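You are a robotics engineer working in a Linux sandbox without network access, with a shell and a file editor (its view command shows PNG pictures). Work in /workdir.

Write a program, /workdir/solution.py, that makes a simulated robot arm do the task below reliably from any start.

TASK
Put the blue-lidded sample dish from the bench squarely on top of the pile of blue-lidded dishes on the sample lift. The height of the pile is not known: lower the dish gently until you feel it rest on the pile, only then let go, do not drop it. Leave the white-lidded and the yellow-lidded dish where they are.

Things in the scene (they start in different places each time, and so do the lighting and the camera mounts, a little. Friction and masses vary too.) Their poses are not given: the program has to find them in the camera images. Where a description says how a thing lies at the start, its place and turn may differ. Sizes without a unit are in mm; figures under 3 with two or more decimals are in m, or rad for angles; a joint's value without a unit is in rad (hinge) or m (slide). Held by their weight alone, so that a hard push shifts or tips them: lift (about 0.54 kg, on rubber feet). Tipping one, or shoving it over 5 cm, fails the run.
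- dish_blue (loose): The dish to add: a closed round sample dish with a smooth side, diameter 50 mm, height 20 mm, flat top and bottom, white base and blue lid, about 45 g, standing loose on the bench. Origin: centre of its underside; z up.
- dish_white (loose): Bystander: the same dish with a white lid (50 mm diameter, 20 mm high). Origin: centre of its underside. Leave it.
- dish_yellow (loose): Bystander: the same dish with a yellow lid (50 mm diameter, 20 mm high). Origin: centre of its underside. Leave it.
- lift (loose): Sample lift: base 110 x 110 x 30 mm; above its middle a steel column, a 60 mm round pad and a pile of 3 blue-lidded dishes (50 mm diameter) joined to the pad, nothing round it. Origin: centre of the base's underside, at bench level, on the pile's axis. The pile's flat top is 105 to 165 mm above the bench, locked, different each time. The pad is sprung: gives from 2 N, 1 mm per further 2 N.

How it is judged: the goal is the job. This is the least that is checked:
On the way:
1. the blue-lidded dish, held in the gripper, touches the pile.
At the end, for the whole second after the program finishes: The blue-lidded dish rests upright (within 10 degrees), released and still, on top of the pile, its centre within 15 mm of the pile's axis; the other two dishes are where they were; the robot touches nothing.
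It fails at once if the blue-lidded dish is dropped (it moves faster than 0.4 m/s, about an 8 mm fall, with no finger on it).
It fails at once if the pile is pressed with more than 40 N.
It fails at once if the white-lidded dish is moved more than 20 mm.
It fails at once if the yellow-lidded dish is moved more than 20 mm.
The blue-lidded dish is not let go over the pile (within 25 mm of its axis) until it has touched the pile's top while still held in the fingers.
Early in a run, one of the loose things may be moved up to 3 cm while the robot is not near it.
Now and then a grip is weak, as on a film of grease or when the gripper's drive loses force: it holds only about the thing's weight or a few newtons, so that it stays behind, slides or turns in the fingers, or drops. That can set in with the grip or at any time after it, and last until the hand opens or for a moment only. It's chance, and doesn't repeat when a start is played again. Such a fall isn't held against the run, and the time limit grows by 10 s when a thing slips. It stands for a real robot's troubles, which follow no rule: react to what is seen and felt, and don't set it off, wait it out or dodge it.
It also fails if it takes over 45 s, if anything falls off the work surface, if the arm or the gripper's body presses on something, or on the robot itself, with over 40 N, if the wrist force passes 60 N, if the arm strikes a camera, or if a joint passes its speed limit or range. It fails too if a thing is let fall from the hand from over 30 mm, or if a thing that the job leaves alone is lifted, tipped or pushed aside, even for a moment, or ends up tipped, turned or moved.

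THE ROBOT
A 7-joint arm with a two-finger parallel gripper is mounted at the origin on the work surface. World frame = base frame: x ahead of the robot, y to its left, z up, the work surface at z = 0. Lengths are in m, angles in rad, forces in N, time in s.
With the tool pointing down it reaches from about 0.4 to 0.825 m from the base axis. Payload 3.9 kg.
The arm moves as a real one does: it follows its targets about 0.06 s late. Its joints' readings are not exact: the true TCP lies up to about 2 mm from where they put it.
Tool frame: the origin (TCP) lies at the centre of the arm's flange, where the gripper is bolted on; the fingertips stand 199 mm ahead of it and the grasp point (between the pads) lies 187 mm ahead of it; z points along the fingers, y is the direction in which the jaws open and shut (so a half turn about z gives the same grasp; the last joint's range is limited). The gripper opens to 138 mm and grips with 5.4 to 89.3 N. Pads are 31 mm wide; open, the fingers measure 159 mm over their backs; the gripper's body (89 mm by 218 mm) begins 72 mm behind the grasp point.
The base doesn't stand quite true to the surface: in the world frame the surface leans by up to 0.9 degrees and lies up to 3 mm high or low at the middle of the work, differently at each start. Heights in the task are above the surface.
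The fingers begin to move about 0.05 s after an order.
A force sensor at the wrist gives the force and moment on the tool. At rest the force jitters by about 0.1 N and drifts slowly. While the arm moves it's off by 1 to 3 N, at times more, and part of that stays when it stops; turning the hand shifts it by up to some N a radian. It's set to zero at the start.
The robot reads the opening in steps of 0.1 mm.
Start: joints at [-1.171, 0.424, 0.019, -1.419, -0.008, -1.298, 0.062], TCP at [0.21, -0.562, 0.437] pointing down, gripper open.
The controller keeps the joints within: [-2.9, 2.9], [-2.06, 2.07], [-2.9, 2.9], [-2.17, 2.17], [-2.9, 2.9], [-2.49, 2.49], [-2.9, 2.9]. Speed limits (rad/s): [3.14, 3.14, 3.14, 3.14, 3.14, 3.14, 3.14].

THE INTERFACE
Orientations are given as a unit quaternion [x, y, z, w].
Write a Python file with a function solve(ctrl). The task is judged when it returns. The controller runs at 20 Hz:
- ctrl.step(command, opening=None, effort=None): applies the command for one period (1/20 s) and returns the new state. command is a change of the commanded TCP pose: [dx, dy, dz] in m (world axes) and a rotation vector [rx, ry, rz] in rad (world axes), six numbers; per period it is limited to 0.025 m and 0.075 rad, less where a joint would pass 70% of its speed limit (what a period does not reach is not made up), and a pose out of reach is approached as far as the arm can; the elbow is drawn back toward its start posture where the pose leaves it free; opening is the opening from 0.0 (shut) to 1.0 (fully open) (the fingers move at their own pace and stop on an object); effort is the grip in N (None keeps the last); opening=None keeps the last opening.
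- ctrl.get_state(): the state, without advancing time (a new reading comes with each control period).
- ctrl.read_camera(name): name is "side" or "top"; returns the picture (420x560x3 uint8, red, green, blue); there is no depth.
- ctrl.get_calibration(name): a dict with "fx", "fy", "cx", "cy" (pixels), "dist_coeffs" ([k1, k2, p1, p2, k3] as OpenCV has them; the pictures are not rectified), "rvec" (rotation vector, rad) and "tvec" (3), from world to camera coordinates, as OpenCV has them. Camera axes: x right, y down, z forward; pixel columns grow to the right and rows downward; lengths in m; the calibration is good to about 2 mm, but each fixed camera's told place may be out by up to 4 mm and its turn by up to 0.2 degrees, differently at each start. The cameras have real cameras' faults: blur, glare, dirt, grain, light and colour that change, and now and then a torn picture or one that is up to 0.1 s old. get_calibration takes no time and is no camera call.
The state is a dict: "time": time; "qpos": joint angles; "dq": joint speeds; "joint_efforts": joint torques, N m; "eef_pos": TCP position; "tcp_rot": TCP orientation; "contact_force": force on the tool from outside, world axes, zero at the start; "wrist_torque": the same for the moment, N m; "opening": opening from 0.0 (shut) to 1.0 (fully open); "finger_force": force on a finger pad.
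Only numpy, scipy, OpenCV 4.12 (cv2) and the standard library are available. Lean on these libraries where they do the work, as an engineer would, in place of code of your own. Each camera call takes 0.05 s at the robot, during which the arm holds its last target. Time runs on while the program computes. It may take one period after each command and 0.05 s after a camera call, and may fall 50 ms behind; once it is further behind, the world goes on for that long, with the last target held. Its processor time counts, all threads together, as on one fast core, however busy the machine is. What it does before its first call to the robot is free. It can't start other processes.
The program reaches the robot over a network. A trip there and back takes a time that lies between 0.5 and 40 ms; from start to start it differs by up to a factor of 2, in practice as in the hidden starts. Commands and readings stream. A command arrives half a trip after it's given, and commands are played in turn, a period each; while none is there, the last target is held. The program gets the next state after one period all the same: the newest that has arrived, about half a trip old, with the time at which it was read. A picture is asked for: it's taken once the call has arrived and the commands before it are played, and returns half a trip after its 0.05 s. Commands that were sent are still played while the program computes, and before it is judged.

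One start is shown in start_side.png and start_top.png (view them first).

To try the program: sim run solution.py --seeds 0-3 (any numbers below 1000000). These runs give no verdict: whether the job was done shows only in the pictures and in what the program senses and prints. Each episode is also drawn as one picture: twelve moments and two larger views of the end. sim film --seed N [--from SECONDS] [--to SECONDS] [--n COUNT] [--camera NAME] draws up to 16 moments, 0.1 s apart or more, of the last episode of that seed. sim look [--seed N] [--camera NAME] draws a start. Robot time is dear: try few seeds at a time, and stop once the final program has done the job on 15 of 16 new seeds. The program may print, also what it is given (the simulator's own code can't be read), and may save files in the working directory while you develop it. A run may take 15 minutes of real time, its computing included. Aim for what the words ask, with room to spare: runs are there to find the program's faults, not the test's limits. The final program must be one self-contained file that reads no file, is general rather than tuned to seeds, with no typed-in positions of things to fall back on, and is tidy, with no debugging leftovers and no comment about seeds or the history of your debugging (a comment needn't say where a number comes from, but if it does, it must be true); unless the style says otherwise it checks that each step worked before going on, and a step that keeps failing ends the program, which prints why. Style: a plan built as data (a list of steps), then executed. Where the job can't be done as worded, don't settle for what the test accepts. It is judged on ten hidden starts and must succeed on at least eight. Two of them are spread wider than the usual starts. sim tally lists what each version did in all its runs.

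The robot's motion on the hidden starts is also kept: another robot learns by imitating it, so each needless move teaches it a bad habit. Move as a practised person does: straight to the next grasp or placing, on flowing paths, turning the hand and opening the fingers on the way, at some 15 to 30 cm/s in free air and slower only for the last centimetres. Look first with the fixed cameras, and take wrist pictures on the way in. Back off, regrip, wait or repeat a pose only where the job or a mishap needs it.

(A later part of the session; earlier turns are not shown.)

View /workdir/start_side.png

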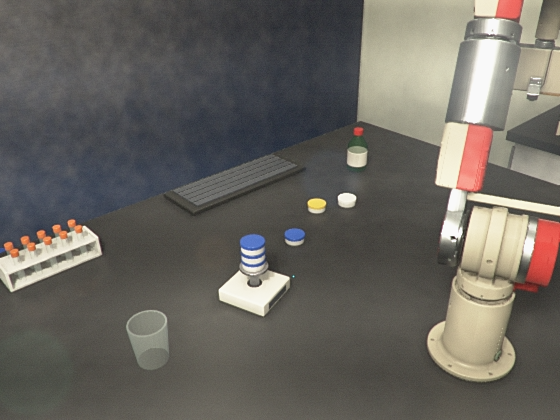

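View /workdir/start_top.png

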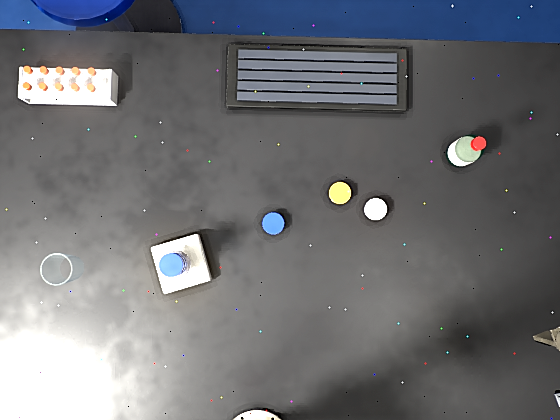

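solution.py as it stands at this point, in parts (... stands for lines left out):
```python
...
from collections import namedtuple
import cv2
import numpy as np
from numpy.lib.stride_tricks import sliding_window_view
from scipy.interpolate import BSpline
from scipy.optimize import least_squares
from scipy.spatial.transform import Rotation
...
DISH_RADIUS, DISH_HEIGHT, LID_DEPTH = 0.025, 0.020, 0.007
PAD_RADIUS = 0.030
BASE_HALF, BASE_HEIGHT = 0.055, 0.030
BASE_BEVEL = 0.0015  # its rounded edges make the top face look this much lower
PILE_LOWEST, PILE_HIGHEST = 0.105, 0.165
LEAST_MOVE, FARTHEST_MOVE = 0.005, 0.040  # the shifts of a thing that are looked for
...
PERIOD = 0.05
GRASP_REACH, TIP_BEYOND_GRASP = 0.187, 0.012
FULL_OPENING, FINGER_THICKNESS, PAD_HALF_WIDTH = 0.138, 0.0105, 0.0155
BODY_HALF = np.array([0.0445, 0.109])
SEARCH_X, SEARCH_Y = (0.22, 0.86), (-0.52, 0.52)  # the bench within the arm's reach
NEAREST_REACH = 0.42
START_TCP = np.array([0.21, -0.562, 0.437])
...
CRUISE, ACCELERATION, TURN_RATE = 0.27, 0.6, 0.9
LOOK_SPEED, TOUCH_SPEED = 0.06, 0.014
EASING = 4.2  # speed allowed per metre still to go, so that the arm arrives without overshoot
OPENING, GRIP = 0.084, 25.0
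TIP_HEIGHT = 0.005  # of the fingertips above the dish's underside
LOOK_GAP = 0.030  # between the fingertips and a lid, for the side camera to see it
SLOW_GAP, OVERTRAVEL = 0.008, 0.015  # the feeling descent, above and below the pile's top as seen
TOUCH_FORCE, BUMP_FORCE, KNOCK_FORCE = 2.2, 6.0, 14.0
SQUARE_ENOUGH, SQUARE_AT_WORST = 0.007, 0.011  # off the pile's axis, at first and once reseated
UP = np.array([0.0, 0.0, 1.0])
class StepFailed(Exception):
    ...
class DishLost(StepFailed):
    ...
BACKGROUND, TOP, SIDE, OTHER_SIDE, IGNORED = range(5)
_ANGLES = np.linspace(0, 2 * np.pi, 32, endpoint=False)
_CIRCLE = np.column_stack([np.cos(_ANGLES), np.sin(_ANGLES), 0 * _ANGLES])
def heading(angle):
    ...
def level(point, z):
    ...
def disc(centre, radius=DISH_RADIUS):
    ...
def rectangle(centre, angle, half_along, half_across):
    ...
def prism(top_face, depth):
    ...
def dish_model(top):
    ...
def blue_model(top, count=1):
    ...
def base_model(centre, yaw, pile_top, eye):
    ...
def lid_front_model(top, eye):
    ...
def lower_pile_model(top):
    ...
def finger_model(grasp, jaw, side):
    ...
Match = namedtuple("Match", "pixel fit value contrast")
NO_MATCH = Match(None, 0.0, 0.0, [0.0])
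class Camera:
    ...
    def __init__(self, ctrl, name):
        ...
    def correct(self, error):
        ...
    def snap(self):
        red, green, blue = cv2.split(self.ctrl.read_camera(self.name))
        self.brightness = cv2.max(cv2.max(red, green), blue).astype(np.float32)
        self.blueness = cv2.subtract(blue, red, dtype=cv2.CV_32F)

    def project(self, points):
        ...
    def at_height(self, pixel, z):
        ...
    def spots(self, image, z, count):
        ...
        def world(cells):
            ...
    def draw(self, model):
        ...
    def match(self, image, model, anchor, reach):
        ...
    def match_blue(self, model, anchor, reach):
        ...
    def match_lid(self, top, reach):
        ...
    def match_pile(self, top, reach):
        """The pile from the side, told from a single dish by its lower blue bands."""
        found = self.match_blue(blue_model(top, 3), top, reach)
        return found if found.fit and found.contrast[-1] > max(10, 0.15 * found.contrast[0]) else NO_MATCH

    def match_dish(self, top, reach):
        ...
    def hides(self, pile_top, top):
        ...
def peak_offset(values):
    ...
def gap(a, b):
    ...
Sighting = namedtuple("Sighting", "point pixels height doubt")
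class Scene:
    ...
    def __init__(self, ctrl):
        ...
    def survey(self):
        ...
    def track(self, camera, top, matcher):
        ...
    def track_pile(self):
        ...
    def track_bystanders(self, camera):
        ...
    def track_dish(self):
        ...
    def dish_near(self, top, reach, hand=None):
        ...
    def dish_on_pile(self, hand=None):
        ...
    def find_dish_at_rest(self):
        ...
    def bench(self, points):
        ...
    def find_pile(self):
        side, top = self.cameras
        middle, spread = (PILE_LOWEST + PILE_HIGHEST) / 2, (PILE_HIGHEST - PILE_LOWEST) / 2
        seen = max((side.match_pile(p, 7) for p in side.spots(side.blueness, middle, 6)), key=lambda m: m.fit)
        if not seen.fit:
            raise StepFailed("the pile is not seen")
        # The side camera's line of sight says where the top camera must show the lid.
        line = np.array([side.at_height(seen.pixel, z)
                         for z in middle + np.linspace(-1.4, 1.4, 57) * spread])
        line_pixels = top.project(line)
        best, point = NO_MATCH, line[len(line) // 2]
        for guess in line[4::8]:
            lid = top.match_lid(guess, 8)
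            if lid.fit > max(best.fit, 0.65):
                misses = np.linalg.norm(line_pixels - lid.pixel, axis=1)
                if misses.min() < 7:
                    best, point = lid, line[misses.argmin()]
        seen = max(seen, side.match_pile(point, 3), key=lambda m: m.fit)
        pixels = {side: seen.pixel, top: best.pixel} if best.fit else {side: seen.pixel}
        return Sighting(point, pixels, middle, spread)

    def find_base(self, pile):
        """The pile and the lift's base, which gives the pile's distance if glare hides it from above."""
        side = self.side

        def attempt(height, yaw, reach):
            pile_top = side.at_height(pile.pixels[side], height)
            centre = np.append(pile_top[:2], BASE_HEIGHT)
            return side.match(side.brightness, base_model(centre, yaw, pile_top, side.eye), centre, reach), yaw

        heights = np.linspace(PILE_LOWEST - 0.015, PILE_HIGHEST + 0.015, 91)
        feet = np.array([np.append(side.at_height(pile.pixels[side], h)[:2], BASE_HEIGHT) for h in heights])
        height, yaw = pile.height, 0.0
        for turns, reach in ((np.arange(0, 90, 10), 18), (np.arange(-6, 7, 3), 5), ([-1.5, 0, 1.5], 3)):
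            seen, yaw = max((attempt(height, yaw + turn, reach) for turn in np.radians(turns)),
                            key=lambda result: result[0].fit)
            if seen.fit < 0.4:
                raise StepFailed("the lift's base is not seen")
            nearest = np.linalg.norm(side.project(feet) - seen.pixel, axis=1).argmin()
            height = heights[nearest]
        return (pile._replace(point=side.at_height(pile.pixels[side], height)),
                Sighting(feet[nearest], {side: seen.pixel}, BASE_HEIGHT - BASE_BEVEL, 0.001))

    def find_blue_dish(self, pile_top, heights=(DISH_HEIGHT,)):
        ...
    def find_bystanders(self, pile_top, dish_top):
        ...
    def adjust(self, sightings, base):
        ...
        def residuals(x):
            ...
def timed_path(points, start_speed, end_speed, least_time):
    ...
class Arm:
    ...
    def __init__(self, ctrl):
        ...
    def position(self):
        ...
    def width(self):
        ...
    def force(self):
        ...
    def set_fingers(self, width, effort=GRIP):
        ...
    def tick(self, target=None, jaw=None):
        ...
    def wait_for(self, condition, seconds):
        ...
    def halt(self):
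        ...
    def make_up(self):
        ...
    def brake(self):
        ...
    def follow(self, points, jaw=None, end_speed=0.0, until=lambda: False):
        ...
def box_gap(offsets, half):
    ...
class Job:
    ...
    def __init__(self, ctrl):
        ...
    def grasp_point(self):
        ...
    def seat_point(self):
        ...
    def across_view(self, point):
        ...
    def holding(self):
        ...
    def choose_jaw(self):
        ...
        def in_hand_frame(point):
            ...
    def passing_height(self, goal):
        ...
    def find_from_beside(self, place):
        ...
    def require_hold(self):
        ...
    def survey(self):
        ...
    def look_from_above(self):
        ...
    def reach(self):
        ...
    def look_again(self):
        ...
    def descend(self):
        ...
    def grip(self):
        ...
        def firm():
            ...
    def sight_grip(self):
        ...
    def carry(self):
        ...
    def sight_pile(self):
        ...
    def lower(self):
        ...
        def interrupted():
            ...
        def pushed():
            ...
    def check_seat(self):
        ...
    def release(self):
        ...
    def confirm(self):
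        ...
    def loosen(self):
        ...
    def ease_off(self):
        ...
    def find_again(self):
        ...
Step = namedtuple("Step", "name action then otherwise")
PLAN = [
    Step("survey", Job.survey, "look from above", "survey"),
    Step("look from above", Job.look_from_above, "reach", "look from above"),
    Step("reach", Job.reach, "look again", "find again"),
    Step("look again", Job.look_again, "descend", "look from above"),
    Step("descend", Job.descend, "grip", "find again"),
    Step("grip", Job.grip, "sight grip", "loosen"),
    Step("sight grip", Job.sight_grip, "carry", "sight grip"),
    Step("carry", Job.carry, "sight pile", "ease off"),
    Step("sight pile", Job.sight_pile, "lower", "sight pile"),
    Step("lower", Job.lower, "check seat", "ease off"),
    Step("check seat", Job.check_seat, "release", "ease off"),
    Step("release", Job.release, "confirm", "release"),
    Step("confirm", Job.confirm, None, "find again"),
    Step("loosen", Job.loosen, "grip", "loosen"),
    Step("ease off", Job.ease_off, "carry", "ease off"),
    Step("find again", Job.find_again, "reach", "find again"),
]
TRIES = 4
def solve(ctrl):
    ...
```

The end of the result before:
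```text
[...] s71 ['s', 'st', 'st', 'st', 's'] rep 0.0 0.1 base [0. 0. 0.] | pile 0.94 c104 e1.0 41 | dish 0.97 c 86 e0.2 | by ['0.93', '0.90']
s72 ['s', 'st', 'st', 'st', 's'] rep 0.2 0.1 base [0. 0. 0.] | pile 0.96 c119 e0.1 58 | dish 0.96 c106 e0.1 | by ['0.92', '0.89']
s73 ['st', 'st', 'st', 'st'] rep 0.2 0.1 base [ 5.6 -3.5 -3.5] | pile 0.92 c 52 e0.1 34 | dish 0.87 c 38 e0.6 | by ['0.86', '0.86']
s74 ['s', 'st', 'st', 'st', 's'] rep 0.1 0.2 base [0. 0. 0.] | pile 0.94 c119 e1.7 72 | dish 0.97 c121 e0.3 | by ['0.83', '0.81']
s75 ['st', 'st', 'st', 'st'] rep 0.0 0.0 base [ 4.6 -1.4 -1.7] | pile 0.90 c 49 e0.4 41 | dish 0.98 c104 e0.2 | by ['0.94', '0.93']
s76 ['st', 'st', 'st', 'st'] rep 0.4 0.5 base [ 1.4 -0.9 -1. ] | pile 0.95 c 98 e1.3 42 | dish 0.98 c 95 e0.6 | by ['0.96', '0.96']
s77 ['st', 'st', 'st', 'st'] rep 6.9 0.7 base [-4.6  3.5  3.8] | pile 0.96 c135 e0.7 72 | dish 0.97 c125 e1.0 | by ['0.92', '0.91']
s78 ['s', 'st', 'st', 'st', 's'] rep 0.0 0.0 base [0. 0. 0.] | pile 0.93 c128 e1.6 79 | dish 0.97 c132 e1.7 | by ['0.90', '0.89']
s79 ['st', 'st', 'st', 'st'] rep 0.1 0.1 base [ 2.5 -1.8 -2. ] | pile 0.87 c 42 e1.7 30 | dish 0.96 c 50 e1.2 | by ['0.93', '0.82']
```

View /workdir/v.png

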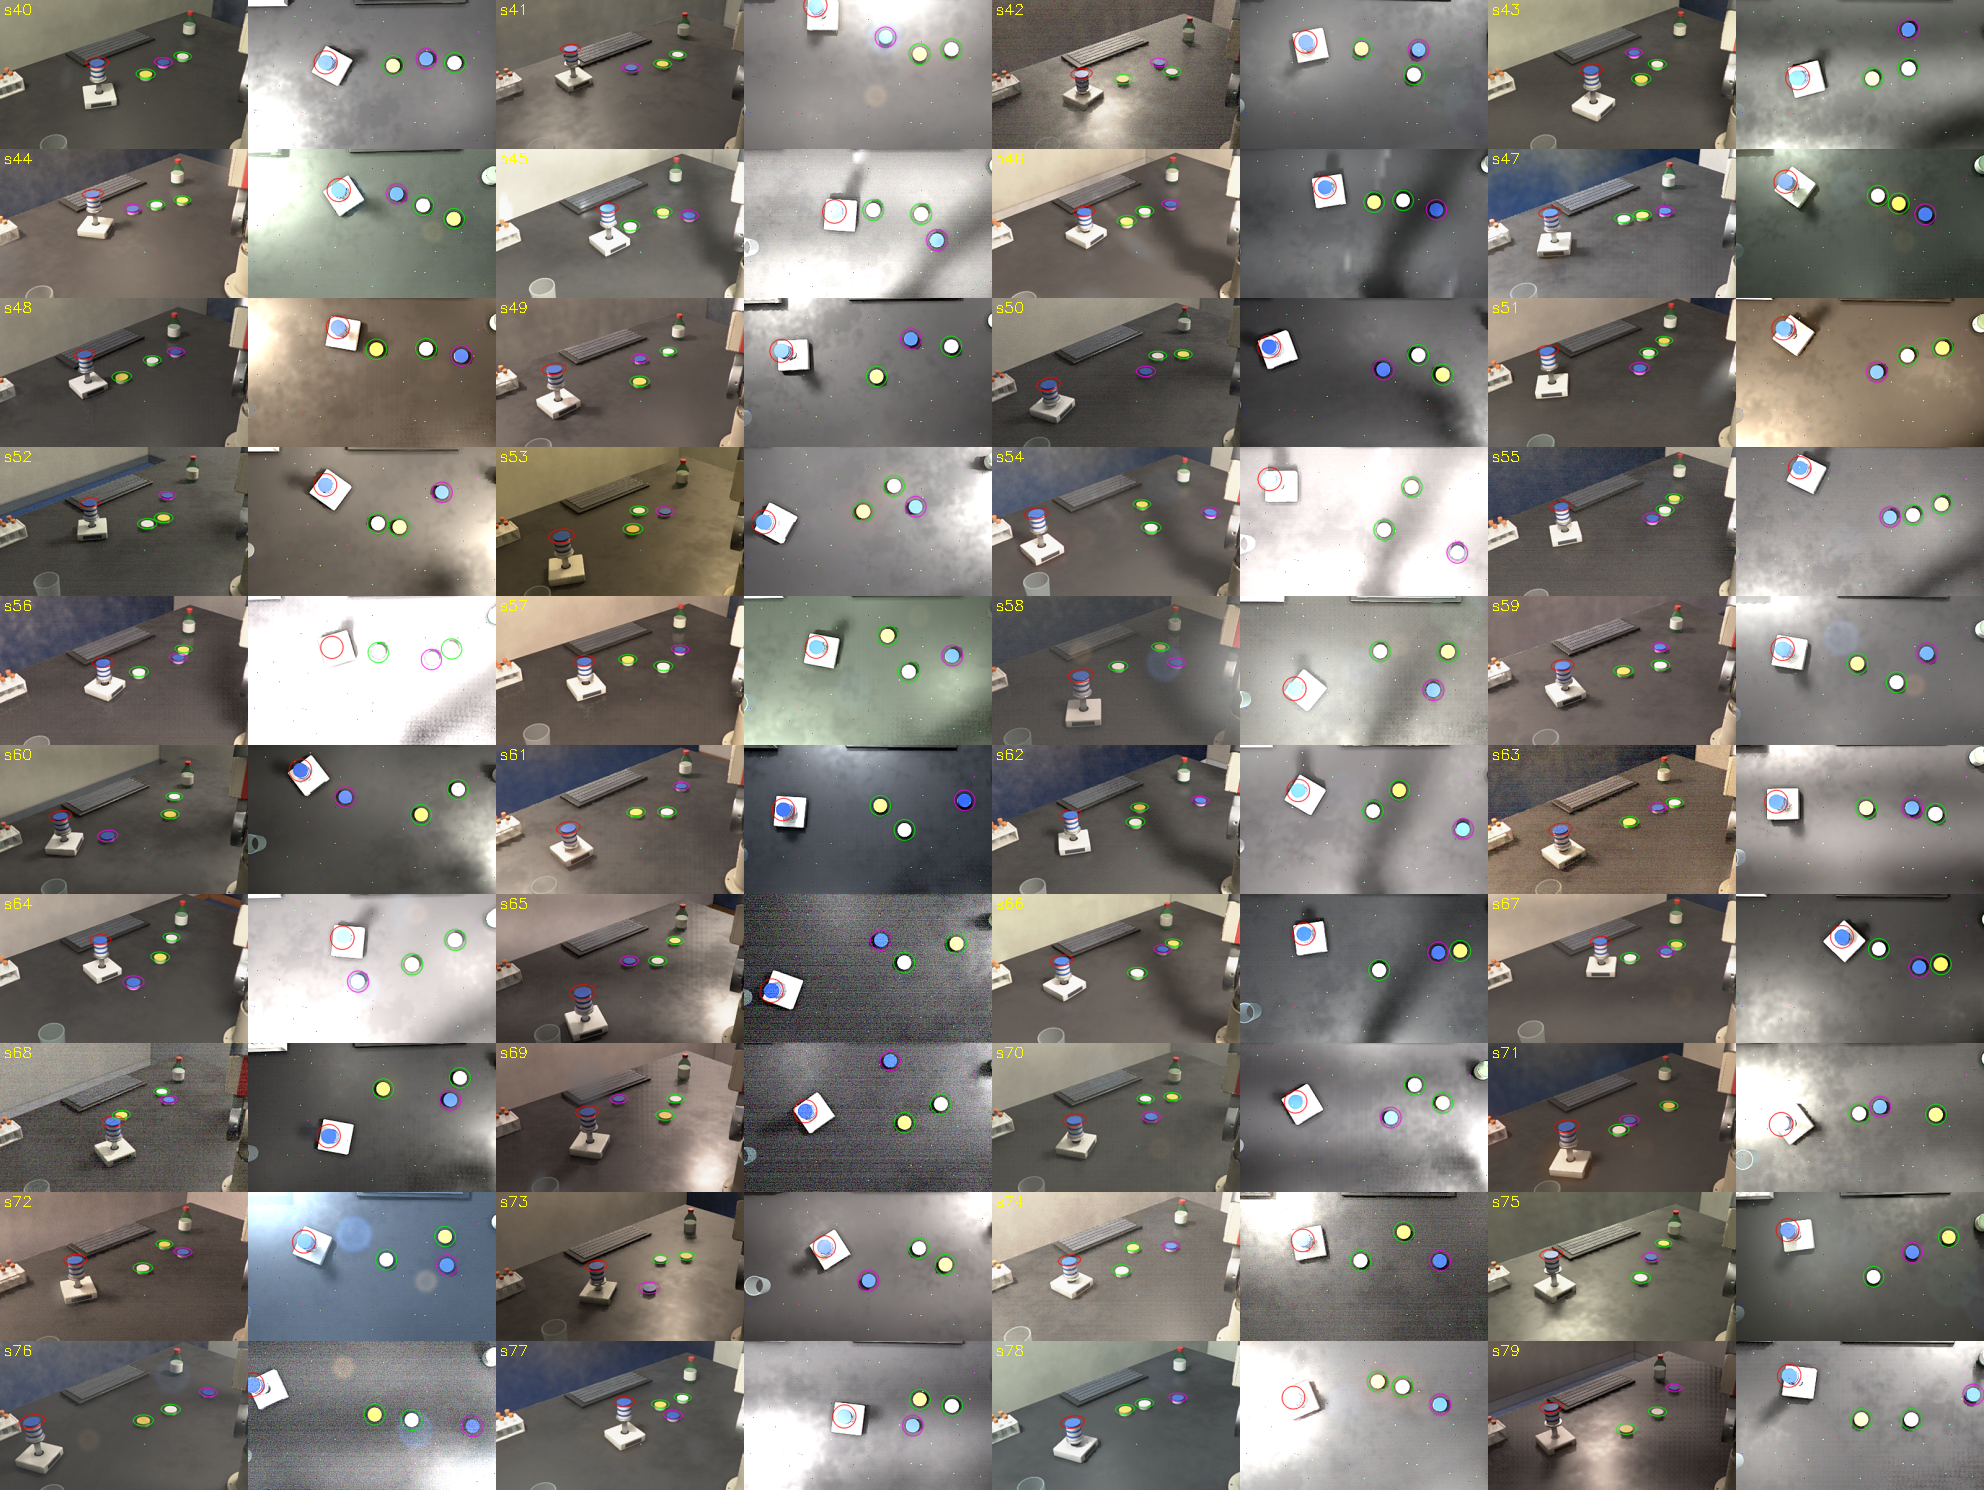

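```bash
cd /workdir; python3 - <<'E'
s=open('solution.py').read()
def rep(a,b):
    global s
    assert a in s,a
    s=s.replace(a,b)
rep('''        return (pile._replace(point=side.at_height(pile.pixels[side], height)),
                Sighting(feet[nearest], {side: seen.pixel}, BASE_HEIGHT - BASE_BEVEL, 0.001))''','''        foot, pile_top = feet[nearest], side.at_height(pile.pixels[side], height)
        above = top.match(top.brightness, base_model(foot, yaw, pile_top, top.eye), foot, 9)
        pixels = {side: seen.pixel, top: above.pixel} if above.fit > 0.35 else {side: seen.pixel}
        self.ab=above.fit
        return pile._replace(point=pile_top), Sighting(foot, pixels, BASE_HEIGHT - BASE_BEVEL, 0.001)''')
rep('''from above."""
        side = self.side
''','''from above."""
        side, top = self.cameras
''')
rep("self.brightness = cv2.max(cv2.max(red, green), blue).astype(np.float32)","self.brightness = (red.astype(np.float32) + green + blue) / 3")
rep('''        found = self.match_blue(blue_model(top, 3), top, reach)
        return found if found.fit and found.contrast[-1] > max(10, 0.15 * found.contrast[0]) else NO_MATCH''','''        found = self.match(self.blueness, blue_model(top, 3), top, reach)
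        banded = found.contrast[-1] > max(10, 0.15 * found.contrast[0])
        return found if found.fit > 0.5 and found.contrast[0] > 0 and banded else NO_MATCH''')
rep("side.match_pile(p, 7) for p in side.spots(side.blueness, middle, 6)","side.match_pile(p, 10) for p in side.spots(side.blueness, middle, 8)")
rep("lid.fit > max(best.fit, 0.65)","lid.fit > best.fit")
open('solution.py','w').write(s)
s=open('off.py').read()
s=s.replace("'base',b,","'base',b,'%.2f'%S3.ab,")
open('off.py','w').write(s)
E
OMP_NUM_THREADS=1 OPENBLAS_NUM_THREADS=1 python3 off.py | cut -c1-150
```

```text
s0 ['st', 'st', 'st', 'st'] rep 0.0 0.0 base [-0.9  0.8  1.4] 0.83 | pile 0.96 c115 e0.5 84 | dish 0.97 c117 e1.1 | by ['0.92', '0.89']
s1 ['st', 'st', 'st', 'st'] rep 0.1 0.0 base [-0.9  0.1  0.9] 0.78 | pile 0.96 c107 e0.2 74 | dish 0.97 c 94 e0.7 | by ['0.94', '0.93']
s2 ['st', 'st', 'st', 'st'] rep 0.1 0.1 base [-0.2  1.3  1.2] 0.81 | pile 0.94 c106 e0.3 58 | dish 0.97 c110 e1.0 | by ['0.86', '0.84']
s3 ['st', 'st', 'st', 'st'] rep 0.0 0.0 base [ 2.  -0.6 -0.6] 0.87 | pile 0.95 c107 e0.3 49 | dish 0.97 c 99 e0.5 | by ['0.87', '0.83']
s10 ['st', 'st', 'st', 'st'] rep 0.0 0.2 base [-2.   1.8  2.1] 0.88 | pile 0.95 c 90 e0.4 54 | dish 0.96 c 85 e1.6 | by ['0.94', '0.93']
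s11 ['st', 's', 's', 's'] rep 1.5 1.5 base [ 1.2 -0.1  0. ] 0.64 | pile 0.96 c131 e0.3 88 | dish 0.97 c100 e0.1 | by ['0.83', '0.83']
s12 ['st', 'st', 'st', 'st'] rep 0.1 0.0 base [ 1.4 -1.2 -0.4] 0.85 | pile 0.97 c 84 e0.3 34 | dish 0.98 c 70 e0.3 | by ['0.96', '0.92']
s13 ['s', 'st', 'st', 'st', 'st'] rep 0.1 0.2 base [0. 0. 0.] 0.48 | pile 0.94 c125 e1.5 56 | dish 0.97 c106 e0.8 | by ['0.90', '0.86']
s14 ['st', 'st', 'st', 't'] rep 1.0 0.4 base [ 3.  -1.2 -0.7] 0.80 | pile 0.88 c 37 e0.6 30 | dish 0.97 c 69 e0.7 | by ['0.90', '-']
s15 ['st', 'st', 'st', 'st'] rep 0.0 0.0 base [ 1.3  0.2 -0.2] 0.82 | pile 0.95 c 79 e0.5 38 | dish 0.95 c 61 e0.7 | by ['0.94', '0.95']
s16 ['st', 'st', 'st', 'st'] rep 0.3 1.6 base [ 0.6 -0.4  0.1] 0.89 | pile 0.97 c141 e0.1 51 | dish 0.98 c123 e0.6 | by ['0.89', '0.85']
s17 ['st', 'st', 'st', 'st'] rep 0.4 0.2 base [1.  0.5 0.5] 0.87 | pile 0.87 c102 e2.1 67 | dish 0.96 c106 e0.5 | by ['0.92', '0.90']
s18 ['s', 'st', 'st', 's', 's'] rep 0.0 0.1 base [0. 0. 0.] 0.34 | pile 0.96 c140 e0.6 91 | dish 0.97 c131 e0.2 | by ['0.94', '0.90']
s19 ['st', 'st', 'st', 'st'] rep 0.0 0.0 base [ 2.8 -0.4 -1.2] 0.84 | pile 0.97 c111 e0.1 48 | dish 0.98 c112 e0.6 | by ['0.95', '0.93']
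s20 ['st', 'st', 'st', 'st'] rep 0.4 0.3 base [ 0.9 -0.9 -0.1] 0.90 | pile 0.96 c 91 e0.3 51 | dish 0.98 c114 e0.7 | by ['0.94', '0.88']
s21 ['st', 'st', 'st', 'st'] rep 0.3 0.2 base [-0.5  0.   1.1] 0.77 | pile 0.95 c103 e0.2 47 | dish 0.97 c113 e0.6 | by ['0.91', '0.86']
s22 ['st', 'st', 'st', 'st'] rep 1.1 0.4 base [0.3 0.4 0.8] 0.88 | pile 0.97 c132 e0.4 57 | dish 0.98 c127 e0.4 | by ['0.91', '0.91']
s23 ['st', 'st', 'st', 'st'] rep 0.1 0.0 base [ 1.  -0.8 -0.5] 0.88 | pile 0.96 c 89 e0.2 45 | dish 0.98 c 83 e0.9 | by ['0.91', '0.87']
s24 ['st', 'st', 'st', 'st'] rep 0.1 0.3 base [ 1.2 -0.2  0. ] 0.78 | pile 0.95 c100 e0.2 51 | dish 0.96 c 78 e1.3 | by ['0.90', '0.87']
s25 ['st', 'st', 'st', 'st'] rep 0.1 0.2 base [ 0.9 -0.4 -0.7] 0.85 | pile 0.77 c 25 e2.1 34 | dish 0.95 c 52 e0.7 | by ['0.89', '0.87']
s26 ['st', 'st', 'st', 'st'] rep 0.0 0.0 base [-1.3  0.6  1. ] 0.87 | pile 0.97 c140 e0.2 86 | dish 0.98 c130 e0.9 | by ['0.92', '0.91']
s27 ['st', 'st', 'st', 'st'] rep 0.4 0.3 base [ 2.4 -0.2 -0.3] 0.85 | pile 0.88 c 46 e0.6 24 | dish 0.97 c106 e1.4 | by ['0.94', '0.92']
s28 ['st', 'st', 'st', 'st'] rep 0.0 0.0 base [ 1.5 -1.3 -2.6] 0.88 | pile 0.94 c 60 e0.2 28 | dish 0.93 c 38 e0.8 | by ['0.87', '0.88']
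s29 ['st', 'st', 'st', 'st'] rep 0.1 0.0 base [ 0.3 -0.1  0.1] 0.84 | pile 0.95 c113 e0.4 42 | dish 0.96 c110 e1.0 | by ['0.88', '0.85']
s40 ['st', 'st', 'st', 'st'] rep 0.0 0.0 base [-1.7  1.9  2.8] 0.83 | pile 0.93 c100 e1.2 66 | dish 0.96 c 93 e1.0 | by ['0.92', '0.90']
s41 ['st', 'st', 'st', 'st'] rep 0.4 0.8 base [-1.3 -0.6 -0.1] 0.82 | pile 0.95 c 71 e1.0 42 | dish 0.98 c102 e0.3 | by ['0.95', '0.93']
s42 ['st', 'st', 'st', 'st'] rep 0.2 0.3 base [ 1.8 -0.1 -1. ] 0.91 | pile 0.73 c 34 e0.4 30 | dish 0.95 c 72 e0.9 | by ['0.91', '0.80']
s43 ['st', 'st', 'st', 'st'] rep 0.7 0.6 base [ 0.5 -0.3  0.6] 0.84 | pile 0.96 c133 e0.6 83 | dish 0.97 c125 e0.8 | by ['0.94', '0.92']
s44 ['st', 'st', 'st', 'st'] rep 0.0 0.0 base [ 1.4 -0.5  0.2] 0.83 | pile 0.94 c114 e0.8 64 | dish 0.97 c117 e1.7 | by ['0.84', '0.79']
s45 ['s', 'st', 'st', 'st', 'st'] rep 0.3 1.1 base [0. 0. 0.] 0.80 | pile 0.90 c113 e1.9 87 | dish 0.97 c128 e1.0 | by ['0.93', '0.90']
s46 ['st', 'st', 'st', 'st'] rep 0.2 0.0 base [-0.5  0.5  0.8] 0.91 | pile 0.96 c144 e0.7 89 | dish 0.97 c117 e0.3 | by ['0.92', '0.87']
s47 ['st', 'st', 'st', 'st'] rep 0.0 0.0 base [-6.8  2.8  3. ] 0.00 | pile 0.97 c129 e0.4 63 | dish 0.98 c136 e0.3 | by ['0.85', '0.81']
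s48 ['st', 'st', 'st', 'st'] rep 0.1 0.0 base [ 0.6 -0.6  0.8] 0.89 | pile 0.94 c107 e0.9 56 | dish 0.97 c 91 e0.6 | by ['0.89', '0.83']
s49 ['st', 'st', 'st', 'st'] rep 0.1 0.0 base [ 0.9 -0.3 -1.1] 0.87 | pile 0.97 c125 e0.3 57 | dish 0.98 c118 e0.4 | by ['0.85', '0.85']
s50 ['st', 'st', 'st', 'st'] rep 0.1 0.5 base [-1.3  0.6  1.1] 0.90 | pile 0.95 c 96 e0.2 43 | dish 0.98 c 90 e0.5 | by ['0.94', '0.95']
s51 ['st', 'st', 'st', 'st'] rep 0.0 0.0 base [-0.4 -0.2  0.8] 0.91 | pile 0.96 c139 e0.3 103 | dish 0.97 c129 e1.5 | by ['0.94', '0.89']
s52 ['st', 'st', 'st', 'st'] rep 0.0 0.0 base [ 1.4 -0.  -0.1] 0.86 | pile 0.95 c 93 e0.7 41 | dish 0.98 c100 e0.6 | by ['0.96', '0.93']
s53 ['st', 'st', 'st', 'st'] rep 0.0 0.0 base [-0.8  0.1  0.3] 0.87 | pile 0.94 c 78 e1.1 38 | dish 0.96 c 67 e0.3 | by ['0.96', '0.94']
s54 ['s', 'st', 'st', 'st', 'st'] rep 0.1 0.1 base [0. 0. 0.] 0.78 | pile 0.93 c129 e2.1 84 | dish 0.98 c134 e0.1 | by ['0.90', '0.93']
s55 ['st', 'st', 'st', 'st'] rep 0.5 0.2 base [-2.1  0.8  1.6] 0.88 | pile 0.97 c124 e0.2 81 | dish 0.97 c122 e0.8 | by ['0.93', '0.90']
s56 ['s', 's', 's', 's', 'st'] rep 0.1 0.2 base [0. 0. 0.] 0.57 | pile 0.95 c133 e1.7 80 | dish 0.96 c134 e0.0 | by ['0.93', '0.83']
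s57 ['st', 'st', 'st', 'st'] rep 0.0 0.0 base [0.  0.7 0.5] 0.91 | pile 0.96 c121 e0.4 76 | dish 0.96 c110 e1.2 | by ['0.94', '0.91']
s58 ['st', 'st', 'st', 'st'] rep 0.2 0.1 base [-1.5  0.7  0.9] 0.83 | pile 0.93 c 90 e1.3 44 | dish 0.94 c 56 e0.0 | by ['0.94', '0.87']
s59 ['st', 'st', 'st', 'st'] rep 0.0 0.0 base [ 0.9 -0.6  0.6] 0.88 | pile 0.97 c143 e0.2 68 | dish 0.98 c143 e0.8 | by ['0.87', '0.81']
s60 ['st', 'st', 'st', 'st'] rep 0.1 0.0 base [ 0.3 -0.4 -0.6] 0.92 | pile 0.97 c103 e0.1 43 | dish 0.98 c103 e0.1 | by ['0.94', '0.93']
s61 ['st', 'st', 'st', 'st'] rep 0.0 0.0 base [0.2 0.2 0.7] 0.90 | pile 0.97 c119 e0.0 45 | dish 0.98 c128 e0.1 | by ['0.93', '0.91']
s62 ['st', 'st', 'st', 'st'] rep 0.0 0.2 base [-1.6  0.3  2.2] 0.86 | pile 0.97 c147 e0.4 99 | dish 0.97 c142 e1.0 | by ['0.90', '0.92']
s63 ['st', 'st', 'st', 'st'] rep 0.5 0.3 base [-0.3  0.2  0.8] 0.87 | pile 0.96 c144 e0.2 61 | dish 0.97 c123 e0.6 | by ['0.84', '0.80']
s64 ['st', 'st', 'st', 'st'] rep 0.0 0.0 base [-2.5  1.9  2.8] 0.76 | pile 0.96 c141 e0.9 90 | dish 0.98 c139 e0.3 | by ['0.93', '0.90']
s65 ['st', 'st', 'st', 'st'] rep 0.0 0.3 base [ 0.2 -0.4 -0.1] 0.92 | pile 0.97 c102 e0.2 47 | dish 0.98 c 91 e1.0 | by ['0.96', '0.92']
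s66 ['st', 'st', 'st', 'st'] rep 0.0 0.0 base [-1.   1.3  0.1] 0.92 | pile 0.97 c151 e0.1 100 | dish 0.97 c127 e1.0 | by ['0.89', '0.86']
s67 ['st', 'st', 'st', 'st'] rep 0.2 0.1 base [-0.2  0.8  1. ] 0.92 | pile 0.95 c129 e0.2 82 | dish 0.96 c129 e1.2 | by ['0.93', '0.84']
s68 ['st', 'st', 'st', 'st'] rep 0.1 0.1 base [ 0.5 -0.2  0.4] 0.91 | pile 0.87 c142 e0.4 60 | dish 0.96 c134 e0.8 | by ['0.83', '0.71']
s69 ['st', 'st', 'st', 'st'] rep 0.1 0.1 base [ 1.8 -0.9 -1.1] 0.92 | pile 0.95 c 77 e0.1 37 | dish 0.98 c 80 e0.7 | by ['0.92', '0.85']
s70 ['st', 'st', 'st', 'st'] rep 0.1 0.0 base [ 1.2 -0.4 -1.3] 0.88 | pile 0.96 c117 e0.2 46 | dish 0.98 c119 e0.3 | by ['0.93', '0.92']
s71 ['s', 'st', 'st', 'st', 'st'] rep 0.4 0.2 base [0. 0. 0.] 0.69 | pile 0.94 c104 e0.8 42 | dish 0.96 c 86 e0.5 | by ['0.91', '0.89']
s72 ['st', 'st', 'st', 'st'] rep 0.2 0.1 base [1.7 0.3 0.9] 0.78 | pile 0.96 c119 e0.8 57 | dish 0.96 c106 e0.2 | by ['0.91', '0.85']
s73 ['st', 'st', 'st', 'st'] rep 0.2 0.1 base [ 3.5 -1.8 -2.2] 0.88 | pile 0.92 c 52 e0.1 34 | dish 0.87 c 38 e0.6 | by ['0.87', '0.83']
s74 ['s', 'st', 'st', 'st', 'st'] rep 0.1 0.2 base [0. 0. 0.] 0.71 | pile 0.94 c120 e1.6 72 | dish 0.97 c121 e0.2 | by ['0.82', '0.77']
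s75 ['st', 'st', 'st', 'st'] rep 0.0 0.0 base [ 1.2 -0.2 -1. ] 0.92 | pile 0.90 c 49 e0.4 42 | dish 0.98 c104 e0.3 | by ['0.94', '0.92']
s76 ['st', 'st', 'st', 'st'] rep 0.4 0.5 base [ 1.7 -1.2 -1.6] 0.90 | pile 0.95 c 98 e1.3 42 | dish 0.98 c 95 e0.6 | by ['0.96', '0.92']
s77 ['st', 'st', 'st', 'st'] rep 1.3 0.5 base [-2.2  1.5  2.7] 0.83 | pile 0.96 c135 e0.7 72 | dish 0.97 c125 e1.0 | by ['0.91', '0.88']
s78 ['s', 'st', 'st', 'st', 'st'] rep 0.0 0.0 base [0. 0. 0.] 0.55 | pile 0.93 c128 e1.5 79 | dish 0.97 c132 e1.7 | by ['0.89', '0.84']
s79 ['st', 'st', 'st', 'st'] rep 0.0 0.1 base [ 0.9 -1.5 -2.2] 0.88 | pile 0.87 c 42 e1.7 30 | dish 0.96 c 50 e1.2 | by ['0.93', '0.78']
```

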